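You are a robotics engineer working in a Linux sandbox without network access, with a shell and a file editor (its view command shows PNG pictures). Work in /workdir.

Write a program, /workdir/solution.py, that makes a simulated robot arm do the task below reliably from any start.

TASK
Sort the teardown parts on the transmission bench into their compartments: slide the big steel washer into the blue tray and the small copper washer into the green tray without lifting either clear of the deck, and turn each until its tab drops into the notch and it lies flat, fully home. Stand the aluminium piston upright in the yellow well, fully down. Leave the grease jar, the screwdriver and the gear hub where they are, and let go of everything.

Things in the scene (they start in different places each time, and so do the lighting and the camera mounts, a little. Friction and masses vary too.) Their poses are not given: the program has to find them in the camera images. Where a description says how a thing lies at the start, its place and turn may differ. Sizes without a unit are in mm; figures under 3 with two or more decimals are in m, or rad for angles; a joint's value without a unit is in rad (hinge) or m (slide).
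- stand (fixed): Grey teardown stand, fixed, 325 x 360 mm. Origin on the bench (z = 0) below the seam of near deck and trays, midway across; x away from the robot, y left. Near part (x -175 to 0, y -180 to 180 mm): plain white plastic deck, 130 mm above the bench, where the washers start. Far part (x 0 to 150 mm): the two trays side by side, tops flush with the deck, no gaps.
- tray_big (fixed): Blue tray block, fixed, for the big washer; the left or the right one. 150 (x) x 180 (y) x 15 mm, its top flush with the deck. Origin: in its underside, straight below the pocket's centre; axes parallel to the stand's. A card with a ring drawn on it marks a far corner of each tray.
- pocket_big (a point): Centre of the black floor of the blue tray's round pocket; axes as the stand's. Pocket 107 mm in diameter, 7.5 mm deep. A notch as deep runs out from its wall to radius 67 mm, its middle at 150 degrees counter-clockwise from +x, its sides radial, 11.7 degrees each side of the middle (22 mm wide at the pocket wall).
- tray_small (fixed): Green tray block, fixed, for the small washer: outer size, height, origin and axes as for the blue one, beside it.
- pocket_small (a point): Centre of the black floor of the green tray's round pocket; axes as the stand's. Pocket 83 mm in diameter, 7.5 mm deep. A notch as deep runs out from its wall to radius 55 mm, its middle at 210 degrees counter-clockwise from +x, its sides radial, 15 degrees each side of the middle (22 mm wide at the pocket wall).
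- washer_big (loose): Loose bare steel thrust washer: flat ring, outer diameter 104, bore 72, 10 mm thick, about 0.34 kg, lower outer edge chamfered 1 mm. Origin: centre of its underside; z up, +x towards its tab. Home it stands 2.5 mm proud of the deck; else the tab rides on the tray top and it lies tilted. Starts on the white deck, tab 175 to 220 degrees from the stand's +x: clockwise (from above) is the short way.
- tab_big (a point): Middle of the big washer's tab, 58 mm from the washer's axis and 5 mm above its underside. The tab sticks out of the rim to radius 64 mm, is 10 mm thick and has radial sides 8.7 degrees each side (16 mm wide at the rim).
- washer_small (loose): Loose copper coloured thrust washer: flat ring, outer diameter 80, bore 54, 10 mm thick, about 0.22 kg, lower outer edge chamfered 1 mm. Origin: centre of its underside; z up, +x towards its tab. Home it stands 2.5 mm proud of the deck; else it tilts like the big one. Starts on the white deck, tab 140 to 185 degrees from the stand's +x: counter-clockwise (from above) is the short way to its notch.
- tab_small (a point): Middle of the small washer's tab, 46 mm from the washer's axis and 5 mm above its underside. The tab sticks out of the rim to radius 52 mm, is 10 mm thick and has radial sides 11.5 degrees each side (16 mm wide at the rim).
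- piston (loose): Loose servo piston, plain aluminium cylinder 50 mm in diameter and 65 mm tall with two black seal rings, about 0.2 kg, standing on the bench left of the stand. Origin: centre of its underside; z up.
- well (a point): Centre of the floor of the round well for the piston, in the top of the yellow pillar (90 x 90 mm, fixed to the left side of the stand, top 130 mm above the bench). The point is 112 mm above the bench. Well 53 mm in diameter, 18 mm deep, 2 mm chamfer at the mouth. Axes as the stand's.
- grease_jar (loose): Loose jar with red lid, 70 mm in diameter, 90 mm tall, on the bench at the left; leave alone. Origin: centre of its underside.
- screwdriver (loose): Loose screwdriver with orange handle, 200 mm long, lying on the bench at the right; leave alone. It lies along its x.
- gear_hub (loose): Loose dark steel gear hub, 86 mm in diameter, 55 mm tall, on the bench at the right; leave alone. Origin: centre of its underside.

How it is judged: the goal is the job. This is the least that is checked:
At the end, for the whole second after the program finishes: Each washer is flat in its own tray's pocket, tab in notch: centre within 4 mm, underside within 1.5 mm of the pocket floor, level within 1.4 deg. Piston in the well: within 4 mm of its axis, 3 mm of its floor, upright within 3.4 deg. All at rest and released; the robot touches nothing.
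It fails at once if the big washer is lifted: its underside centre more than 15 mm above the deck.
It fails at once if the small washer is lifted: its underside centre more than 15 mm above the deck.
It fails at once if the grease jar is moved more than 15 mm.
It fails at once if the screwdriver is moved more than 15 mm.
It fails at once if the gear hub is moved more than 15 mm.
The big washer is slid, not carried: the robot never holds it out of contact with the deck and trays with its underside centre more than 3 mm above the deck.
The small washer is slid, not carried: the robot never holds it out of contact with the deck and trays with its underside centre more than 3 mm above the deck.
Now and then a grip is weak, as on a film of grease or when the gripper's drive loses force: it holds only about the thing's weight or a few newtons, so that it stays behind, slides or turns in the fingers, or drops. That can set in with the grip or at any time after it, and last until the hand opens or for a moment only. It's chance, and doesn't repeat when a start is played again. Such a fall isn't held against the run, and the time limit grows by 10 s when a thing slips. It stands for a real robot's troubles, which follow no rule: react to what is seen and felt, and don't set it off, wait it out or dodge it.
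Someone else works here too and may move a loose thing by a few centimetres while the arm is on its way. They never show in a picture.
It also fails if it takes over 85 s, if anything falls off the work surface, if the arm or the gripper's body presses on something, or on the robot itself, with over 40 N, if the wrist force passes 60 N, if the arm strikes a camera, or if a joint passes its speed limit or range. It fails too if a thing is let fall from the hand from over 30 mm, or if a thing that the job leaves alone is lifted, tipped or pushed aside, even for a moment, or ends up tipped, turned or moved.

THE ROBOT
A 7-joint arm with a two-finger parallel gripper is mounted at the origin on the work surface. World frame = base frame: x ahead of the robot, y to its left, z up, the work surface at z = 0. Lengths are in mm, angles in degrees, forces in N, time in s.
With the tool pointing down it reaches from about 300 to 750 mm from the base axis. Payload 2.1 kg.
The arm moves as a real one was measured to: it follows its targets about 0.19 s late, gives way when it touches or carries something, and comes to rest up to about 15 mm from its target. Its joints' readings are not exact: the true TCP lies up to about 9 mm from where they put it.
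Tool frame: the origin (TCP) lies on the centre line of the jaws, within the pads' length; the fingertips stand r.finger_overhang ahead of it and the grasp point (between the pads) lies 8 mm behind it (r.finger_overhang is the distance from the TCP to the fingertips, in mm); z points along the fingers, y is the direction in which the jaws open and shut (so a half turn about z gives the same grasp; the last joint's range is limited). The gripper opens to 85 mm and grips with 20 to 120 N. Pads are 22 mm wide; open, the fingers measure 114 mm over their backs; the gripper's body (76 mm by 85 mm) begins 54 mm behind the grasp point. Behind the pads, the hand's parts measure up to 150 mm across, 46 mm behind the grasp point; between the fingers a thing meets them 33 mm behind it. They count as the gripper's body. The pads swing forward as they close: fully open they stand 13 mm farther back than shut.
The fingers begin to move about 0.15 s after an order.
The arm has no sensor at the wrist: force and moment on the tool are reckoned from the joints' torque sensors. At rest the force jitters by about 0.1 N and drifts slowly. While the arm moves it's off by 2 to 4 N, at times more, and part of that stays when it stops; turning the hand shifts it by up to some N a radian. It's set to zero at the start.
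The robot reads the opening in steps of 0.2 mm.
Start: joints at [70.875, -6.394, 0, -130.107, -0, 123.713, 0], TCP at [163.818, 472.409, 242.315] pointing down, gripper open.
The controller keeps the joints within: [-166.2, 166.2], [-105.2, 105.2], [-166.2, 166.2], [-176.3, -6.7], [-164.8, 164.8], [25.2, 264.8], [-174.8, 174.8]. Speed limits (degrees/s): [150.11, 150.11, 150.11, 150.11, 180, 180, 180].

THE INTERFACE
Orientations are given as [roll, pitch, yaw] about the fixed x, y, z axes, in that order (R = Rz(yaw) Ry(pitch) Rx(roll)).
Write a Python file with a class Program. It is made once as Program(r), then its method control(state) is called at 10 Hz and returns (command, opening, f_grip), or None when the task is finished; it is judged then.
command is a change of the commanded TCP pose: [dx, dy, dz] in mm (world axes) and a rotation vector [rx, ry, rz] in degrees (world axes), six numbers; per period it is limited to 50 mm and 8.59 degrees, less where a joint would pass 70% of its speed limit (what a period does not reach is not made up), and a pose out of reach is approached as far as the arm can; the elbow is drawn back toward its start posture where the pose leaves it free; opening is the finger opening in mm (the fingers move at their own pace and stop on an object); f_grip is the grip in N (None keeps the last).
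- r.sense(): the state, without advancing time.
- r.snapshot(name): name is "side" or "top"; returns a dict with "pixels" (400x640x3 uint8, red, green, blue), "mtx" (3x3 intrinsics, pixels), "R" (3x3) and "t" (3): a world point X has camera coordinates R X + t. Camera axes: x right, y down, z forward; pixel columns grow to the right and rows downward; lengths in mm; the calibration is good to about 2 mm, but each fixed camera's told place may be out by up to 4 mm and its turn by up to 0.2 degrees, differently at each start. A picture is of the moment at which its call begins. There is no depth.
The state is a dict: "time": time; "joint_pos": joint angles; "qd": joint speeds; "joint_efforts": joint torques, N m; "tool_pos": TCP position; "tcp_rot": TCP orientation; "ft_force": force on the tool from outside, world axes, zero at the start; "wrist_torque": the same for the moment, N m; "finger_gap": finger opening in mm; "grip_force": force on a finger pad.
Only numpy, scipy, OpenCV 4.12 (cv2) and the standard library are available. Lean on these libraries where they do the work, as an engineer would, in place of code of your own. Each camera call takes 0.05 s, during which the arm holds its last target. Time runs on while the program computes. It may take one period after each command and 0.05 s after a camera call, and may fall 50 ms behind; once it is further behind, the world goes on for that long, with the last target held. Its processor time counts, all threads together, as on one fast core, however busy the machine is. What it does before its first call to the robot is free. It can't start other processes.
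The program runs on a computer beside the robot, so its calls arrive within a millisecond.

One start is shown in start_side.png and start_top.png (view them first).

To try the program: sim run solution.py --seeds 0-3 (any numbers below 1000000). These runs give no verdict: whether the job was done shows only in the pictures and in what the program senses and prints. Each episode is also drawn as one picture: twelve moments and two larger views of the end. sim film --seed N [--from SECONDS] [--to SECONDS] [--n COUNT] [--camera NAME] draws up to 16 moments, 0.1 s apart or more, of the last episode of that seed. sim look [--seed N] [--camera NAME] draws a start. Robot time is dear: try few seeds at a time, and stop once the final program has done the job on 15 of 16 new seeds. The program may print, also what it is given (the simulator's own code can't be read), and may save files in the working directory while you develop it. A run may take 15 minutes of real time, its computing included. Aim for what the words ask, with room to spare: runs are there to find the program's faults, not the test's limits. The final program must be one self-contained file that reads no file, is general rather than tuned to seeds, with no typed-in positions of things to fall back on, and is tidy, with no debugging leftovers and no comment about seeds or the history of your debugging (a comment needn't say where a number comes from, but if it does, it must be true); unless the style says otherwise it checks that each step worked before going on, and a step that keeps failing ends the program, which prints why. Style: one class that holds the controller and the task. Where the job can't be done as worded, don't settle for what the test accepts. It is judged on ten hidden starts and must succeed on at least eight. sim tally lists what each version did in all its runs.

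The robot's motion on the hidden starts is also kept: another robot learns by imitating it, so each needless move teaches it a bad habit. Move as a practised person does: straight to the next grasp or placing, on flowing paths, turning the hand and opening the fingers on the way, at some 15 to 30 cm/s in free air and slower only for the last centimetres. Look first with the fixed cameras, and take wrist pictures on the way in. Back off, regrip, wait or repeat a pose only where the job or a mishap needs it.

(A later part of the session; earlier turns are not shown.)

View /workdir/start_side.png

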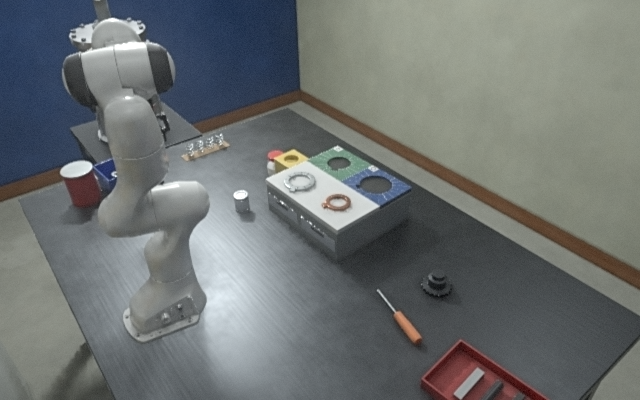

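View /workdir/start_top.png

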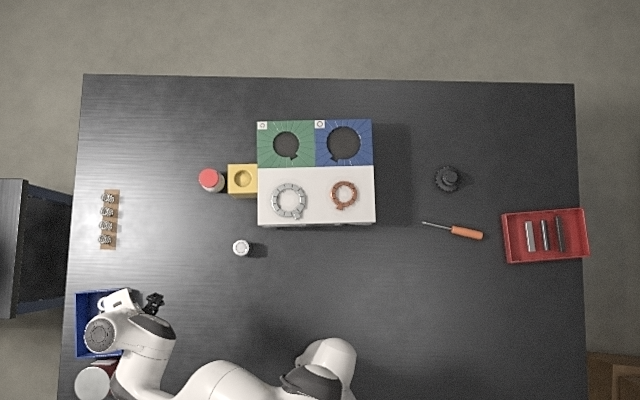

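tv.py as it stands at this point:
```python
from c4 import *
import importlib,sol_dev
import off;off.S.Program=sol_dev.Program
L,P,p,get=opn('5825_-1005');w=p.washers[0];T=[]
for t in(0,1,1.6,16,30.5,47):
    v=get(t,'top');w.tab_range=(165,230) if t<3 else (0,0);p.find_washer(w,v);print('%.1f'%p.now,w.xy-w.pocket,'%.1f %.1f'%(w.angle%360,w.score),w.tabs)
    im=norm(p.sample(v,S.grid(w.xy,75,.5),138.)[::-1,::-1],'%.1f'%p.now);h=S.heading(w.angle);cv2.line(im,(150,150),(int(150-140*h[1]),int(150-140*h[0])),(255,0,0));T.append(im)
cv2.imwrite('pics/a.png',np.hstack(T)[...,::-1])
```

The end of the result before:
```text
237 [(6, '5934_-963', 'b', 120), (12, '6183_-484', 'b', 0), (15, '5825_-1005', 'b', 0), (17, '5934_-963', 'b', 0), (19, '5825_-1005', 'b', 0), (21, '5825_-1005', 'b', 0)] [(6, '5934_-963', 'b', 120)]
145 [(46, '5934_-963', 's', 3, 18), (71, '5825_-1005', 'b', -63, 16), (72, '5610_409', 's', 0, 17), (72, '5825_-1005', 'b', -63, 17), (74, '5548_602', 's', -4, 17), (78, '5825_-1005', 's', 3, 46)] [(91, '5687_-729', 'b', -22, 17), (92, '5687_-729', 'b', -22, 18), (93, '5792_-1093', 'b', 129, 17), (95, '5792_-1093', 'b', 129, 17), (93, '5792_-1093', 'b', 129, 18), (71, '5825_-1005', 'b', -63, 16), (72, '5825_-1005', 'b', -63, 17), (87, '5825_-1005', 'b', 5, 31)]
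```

```bash
cd /workdir && sim run solution.py --seeds 300-305 | grep -v drawn
```

```text
seed 300: ran (25.96 s, 0.06 s of it while the program computed)
  peaks (forces smoothed over 0.04 s; joint_speed as a share of its limit): {'wrist_N': 10.65, 'joint_speed': 0.37}; upsets: ['piston was moved 15 mm at 1.4 s']
  printed:
    Done: both washers and the piston are home.
seed 301: ran (26.2 s)
  peaks (forces smoothed over 0.04 s; joint_speed as a share of its limit): {'wrist_N': 13.2, 'joint_speed': 0.38}; upsets: ['piston was moved 23 mm at 16.4 s']
  printed:
    Done: both washers and the piston are home.
seed 302: ran (28.8 s)
  peaks (forces smoothed over 0.04 s; joint_speed as a share of its limit): {'wrist_N': 12.57, 'joint_speed': 0.39}; upsets: ['piston was moved 35 mm at 1.2 s']
  printed:
    Done: both washers and the piston are home.
seed 303: ran (24.3 s)
  peaks (forces smoothed over 0.04 s; joint_speed as a share of its limit): {'wrist_N': 11.3, 'joint_speed': 0.41}
  printed:
    Done: both washers and the piston are home.
seed 304: ran (26.9 s)
  peaks (forces smoothed over 0.04 s; joint_speed as a share of its limit): {'wrist_N': 11.83, 'joint_speed': 0.38}
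  printed:
    Done: both washers and the piston are home.
seed 305: ran (23.4 s)
  peaks (forces smoothed over 0.04 s; joint_speed as a share of its limit): {'wrist_N': 14.0, 'joint_speed': 0.45}; upsets: ['piston was moved 32 mm at 1.0 s']
  printed:
    Done: both washers and the piston are home.
6 run
```

```bash
cd /workdir && sim run solution.py --seeds 306-310 | grep -v drawn
```

```text
seed 306: ran (25.25 s, 0.05 s of it while the program computed)
  peaks (forces smoothed over 0.04 s; joint_speed as a share of its limit): {'wrist_N': 12.52, 'joint_speed': 0.41}; upsets: ['piston was moved 31 mm at 15.3 s']
  printed:
    Done: both washers and the piston are home.
seed 307: ran (24.65 s, 0.05 s of it while the program computed)
  peaks (forces smoothed over 0.04 s; joint_speed as a share of its limit): {'wrist_N': 13.01, 'joint_speed': 0.42}
  printed:
    Done: both washers and the piston are home.
seed 308: ran (24.0 s, 0.05 s of it while the program computed)
  peaks (forces smoothed over 0.04 s; joint_speed as a share of its limit): {'wrist_N': 15.42, 'joint_speed': 0.3}; upsets: ['piston was moved 21 mm at 1.2 s']
  printed:
    Done: both washers and the piston are home.
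seed 309: ran (27.61 s, 0.06 s of it while the program computed)
  peaks (forces smoothed over 0.04 s; joint_speed as a share of its limit): {'wrist_N': 12.53, 'joint_speed': 0.34}
  printed:
    Done: both washers and the piston are home.
seed 310: ran (26.5 s)
  peaks (forces smoothed over 0.04 s; joint_speed as a share of its limit): {'wrist_N': 11.37, 'joint_speed': 0.44}
  printed:
    Done: both washers and the piston are home.
5 run
```

```bash
cd /workdir && sim run solution.py --seeds 311-315 | grep -v drawn; python3 - <<'E'
import cv2,glob,numpy as np
T=[]
for s in range(300,316):
    im=cv2.imread(glob.glob('pics/film_*_%d.png'%s)[0]);a=im[790:960,170:420];b=im[810:980,810:1040]
    t=cv2.resize(np.hstack([a,b]),None,fx=1.05,fy=1.05);cv2.putText(t,str(s),(3,15),0,.55,(0,255,255),2);T.append(t)
cv2.imwrite('pics/a.png',np.vstack([np.hstack(T[i:i+4]) for i in range(0,16,4)]))
E
sim tally | tail -22
```

View /workdir/pics/a.png

```text
seed 311: ran (24.4 s)
  peaks (forces smoothed over 0.04 s; joint_speed as a share of its limit): {'wrist_N': 21.63, 'joint_speed': 0.36}
  printed:
    Done: both washers and the piston are home.
seed 312: ran (25.95 s)
  peaks (forces smoothed over 0.04 s; joint_speed as a share of its limit): {'wrist_N': 14.71, 'joint_speed': 0.35}; upsets: ['piston was moved 31 mm at 16.2 s']
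  printed:
    Done: both washers and the piston are home.
seed 313: ran (24.5 s)
  peaks (forces smoothed over 0.04 s; joint_speed as a share of its limit): {'wrist_N': 12.43, 'joint_speed': 0.41}; upsets: ['piston was moved 16 mm at 1.5 s']
  printed:
    Done: both washers and the piston are home.
seed 314: ran (26.15 s)
  peaks (forces smoothed over 0.04 s; joint_speed as a share of its limit): {'wrist_N': 16.14, 'joint_speed': 0.37}; upsets: ['piston was moved 18 mm at 1.2 s']
  printed:
    Done: both washers and the piston are home.
seed 315: ran (28.7 s)
  peaks (forces smoothed over 0.04 s; joint_speed as a share of its limit): {'wrist_N': 17.33, 'joint_speed': 0.43}
  printed:
    Done: both washers and the piston are home.
5 run
versions 1-7: 25 runs
version 8, dev.py: 4 runs, on seeds 9-12; peak wrist force 14 N, highest fall 1 mm, largest shift of a thing to be left alone 0 mm
version 9, dev.py: 4 runs, on seeds 11-14; peak wrist force 16 N, highest fall 1 mm, largest shift of a thing to be left alone 0 mm
version 10, dev.py: 4 runs, on seeds 11,15-17; peak wrist force 16 N, highest fall 0 mm, largest shift of a thing to be left alone 0 mm
version 11, dev.py: 2 runs, on seeds 18-19; peak wrist force 17 N, highest fall 0 mm, largest shift of a thing to be left alone 0 mm
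version 12, dev.py: 2 runs, on seeds 18-19; peak wrist force 17 N, highest fall 0 mm, largest shift of a thing to be left alone 0 mm
version 13, dev.py: 3 runs, on seeds 18-20; peak wrist force 20 N, highest fall 0 mm, largest shift of a thing to be left alone 0 mm
version 14, dev.py: 1 runs, on seeds 21; peak wrist force 12 N, highest fall 3 mm, largest shift of a thing to be left alone 0 mm
version 15, solution.py: 10 runs, on seeds 100-109; peak wrist force 18 N, highest fall 0 mm, largest shift of a thing to be left alone 0 mm
version 16, dev.py: 1 runs, on seeds 107; peak wrist force 11 N, highest fall 0 mm, largest shift of a thing to be left alone 0 mm
version 17, solution.py: 10 runs, on seeds 200-209; peak wrist force 22 N, highest fall 0 mm, largest shift of a thing to be left alone 0 mm
version 18, dev.py: 1 runs, on seeds 205; peak wrist force 21 N, highest fall 0 mm, largest shift of a thing to be left alone 0 mm
version 19, solution.py as it stands: 16 runs, on seeds 300-315; peak wrist force 22 N, highest fall 0 mm, largest shift of a thing to be left alone 0 mm
```

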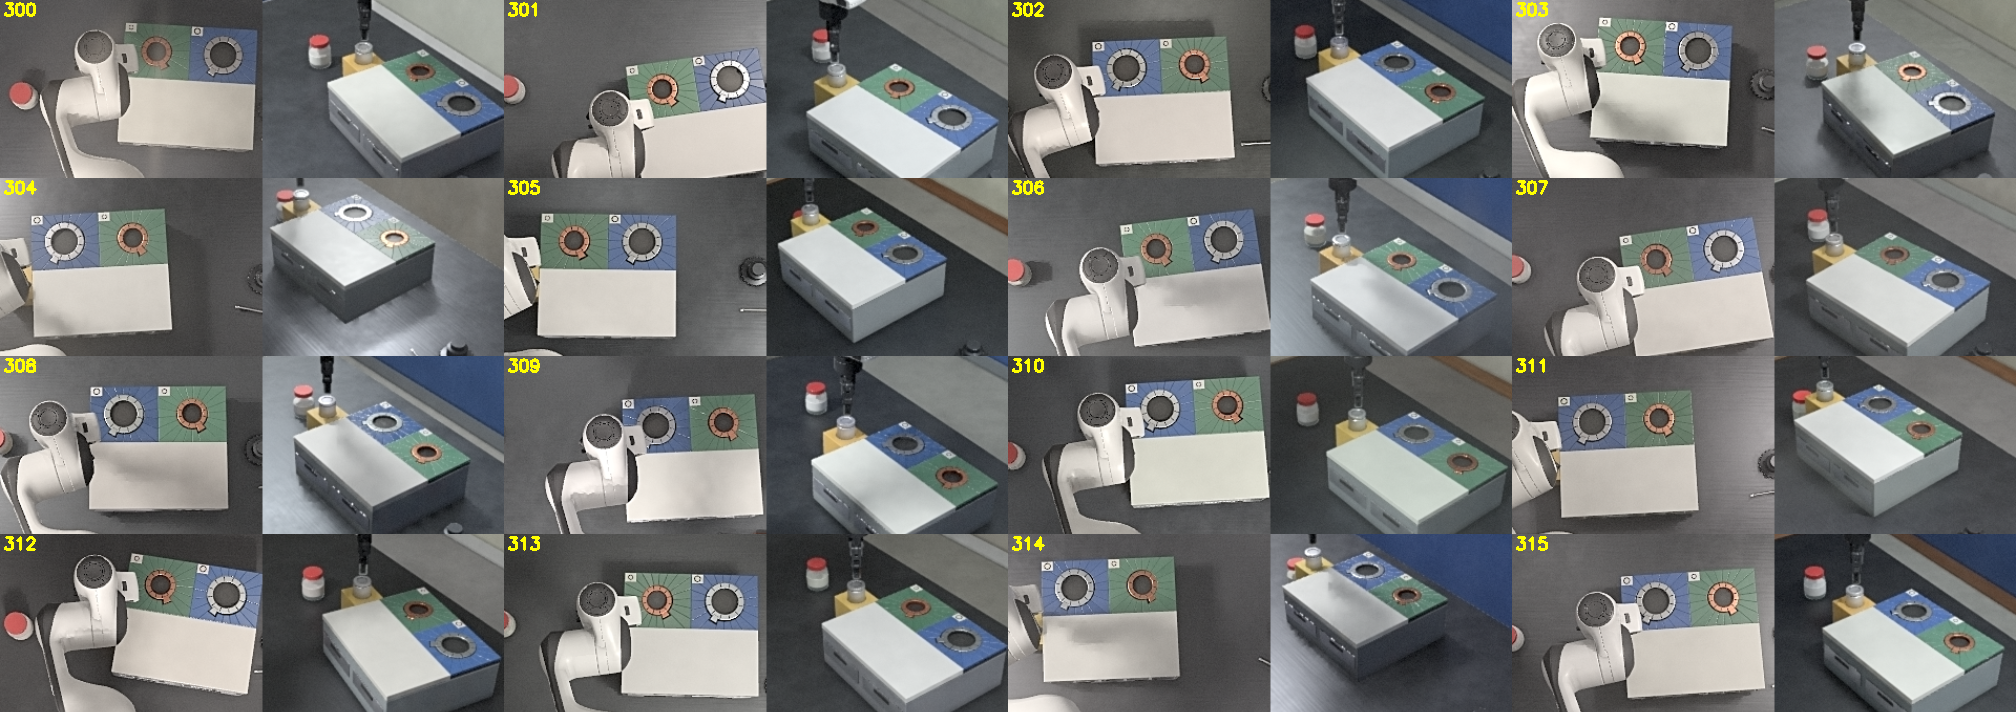

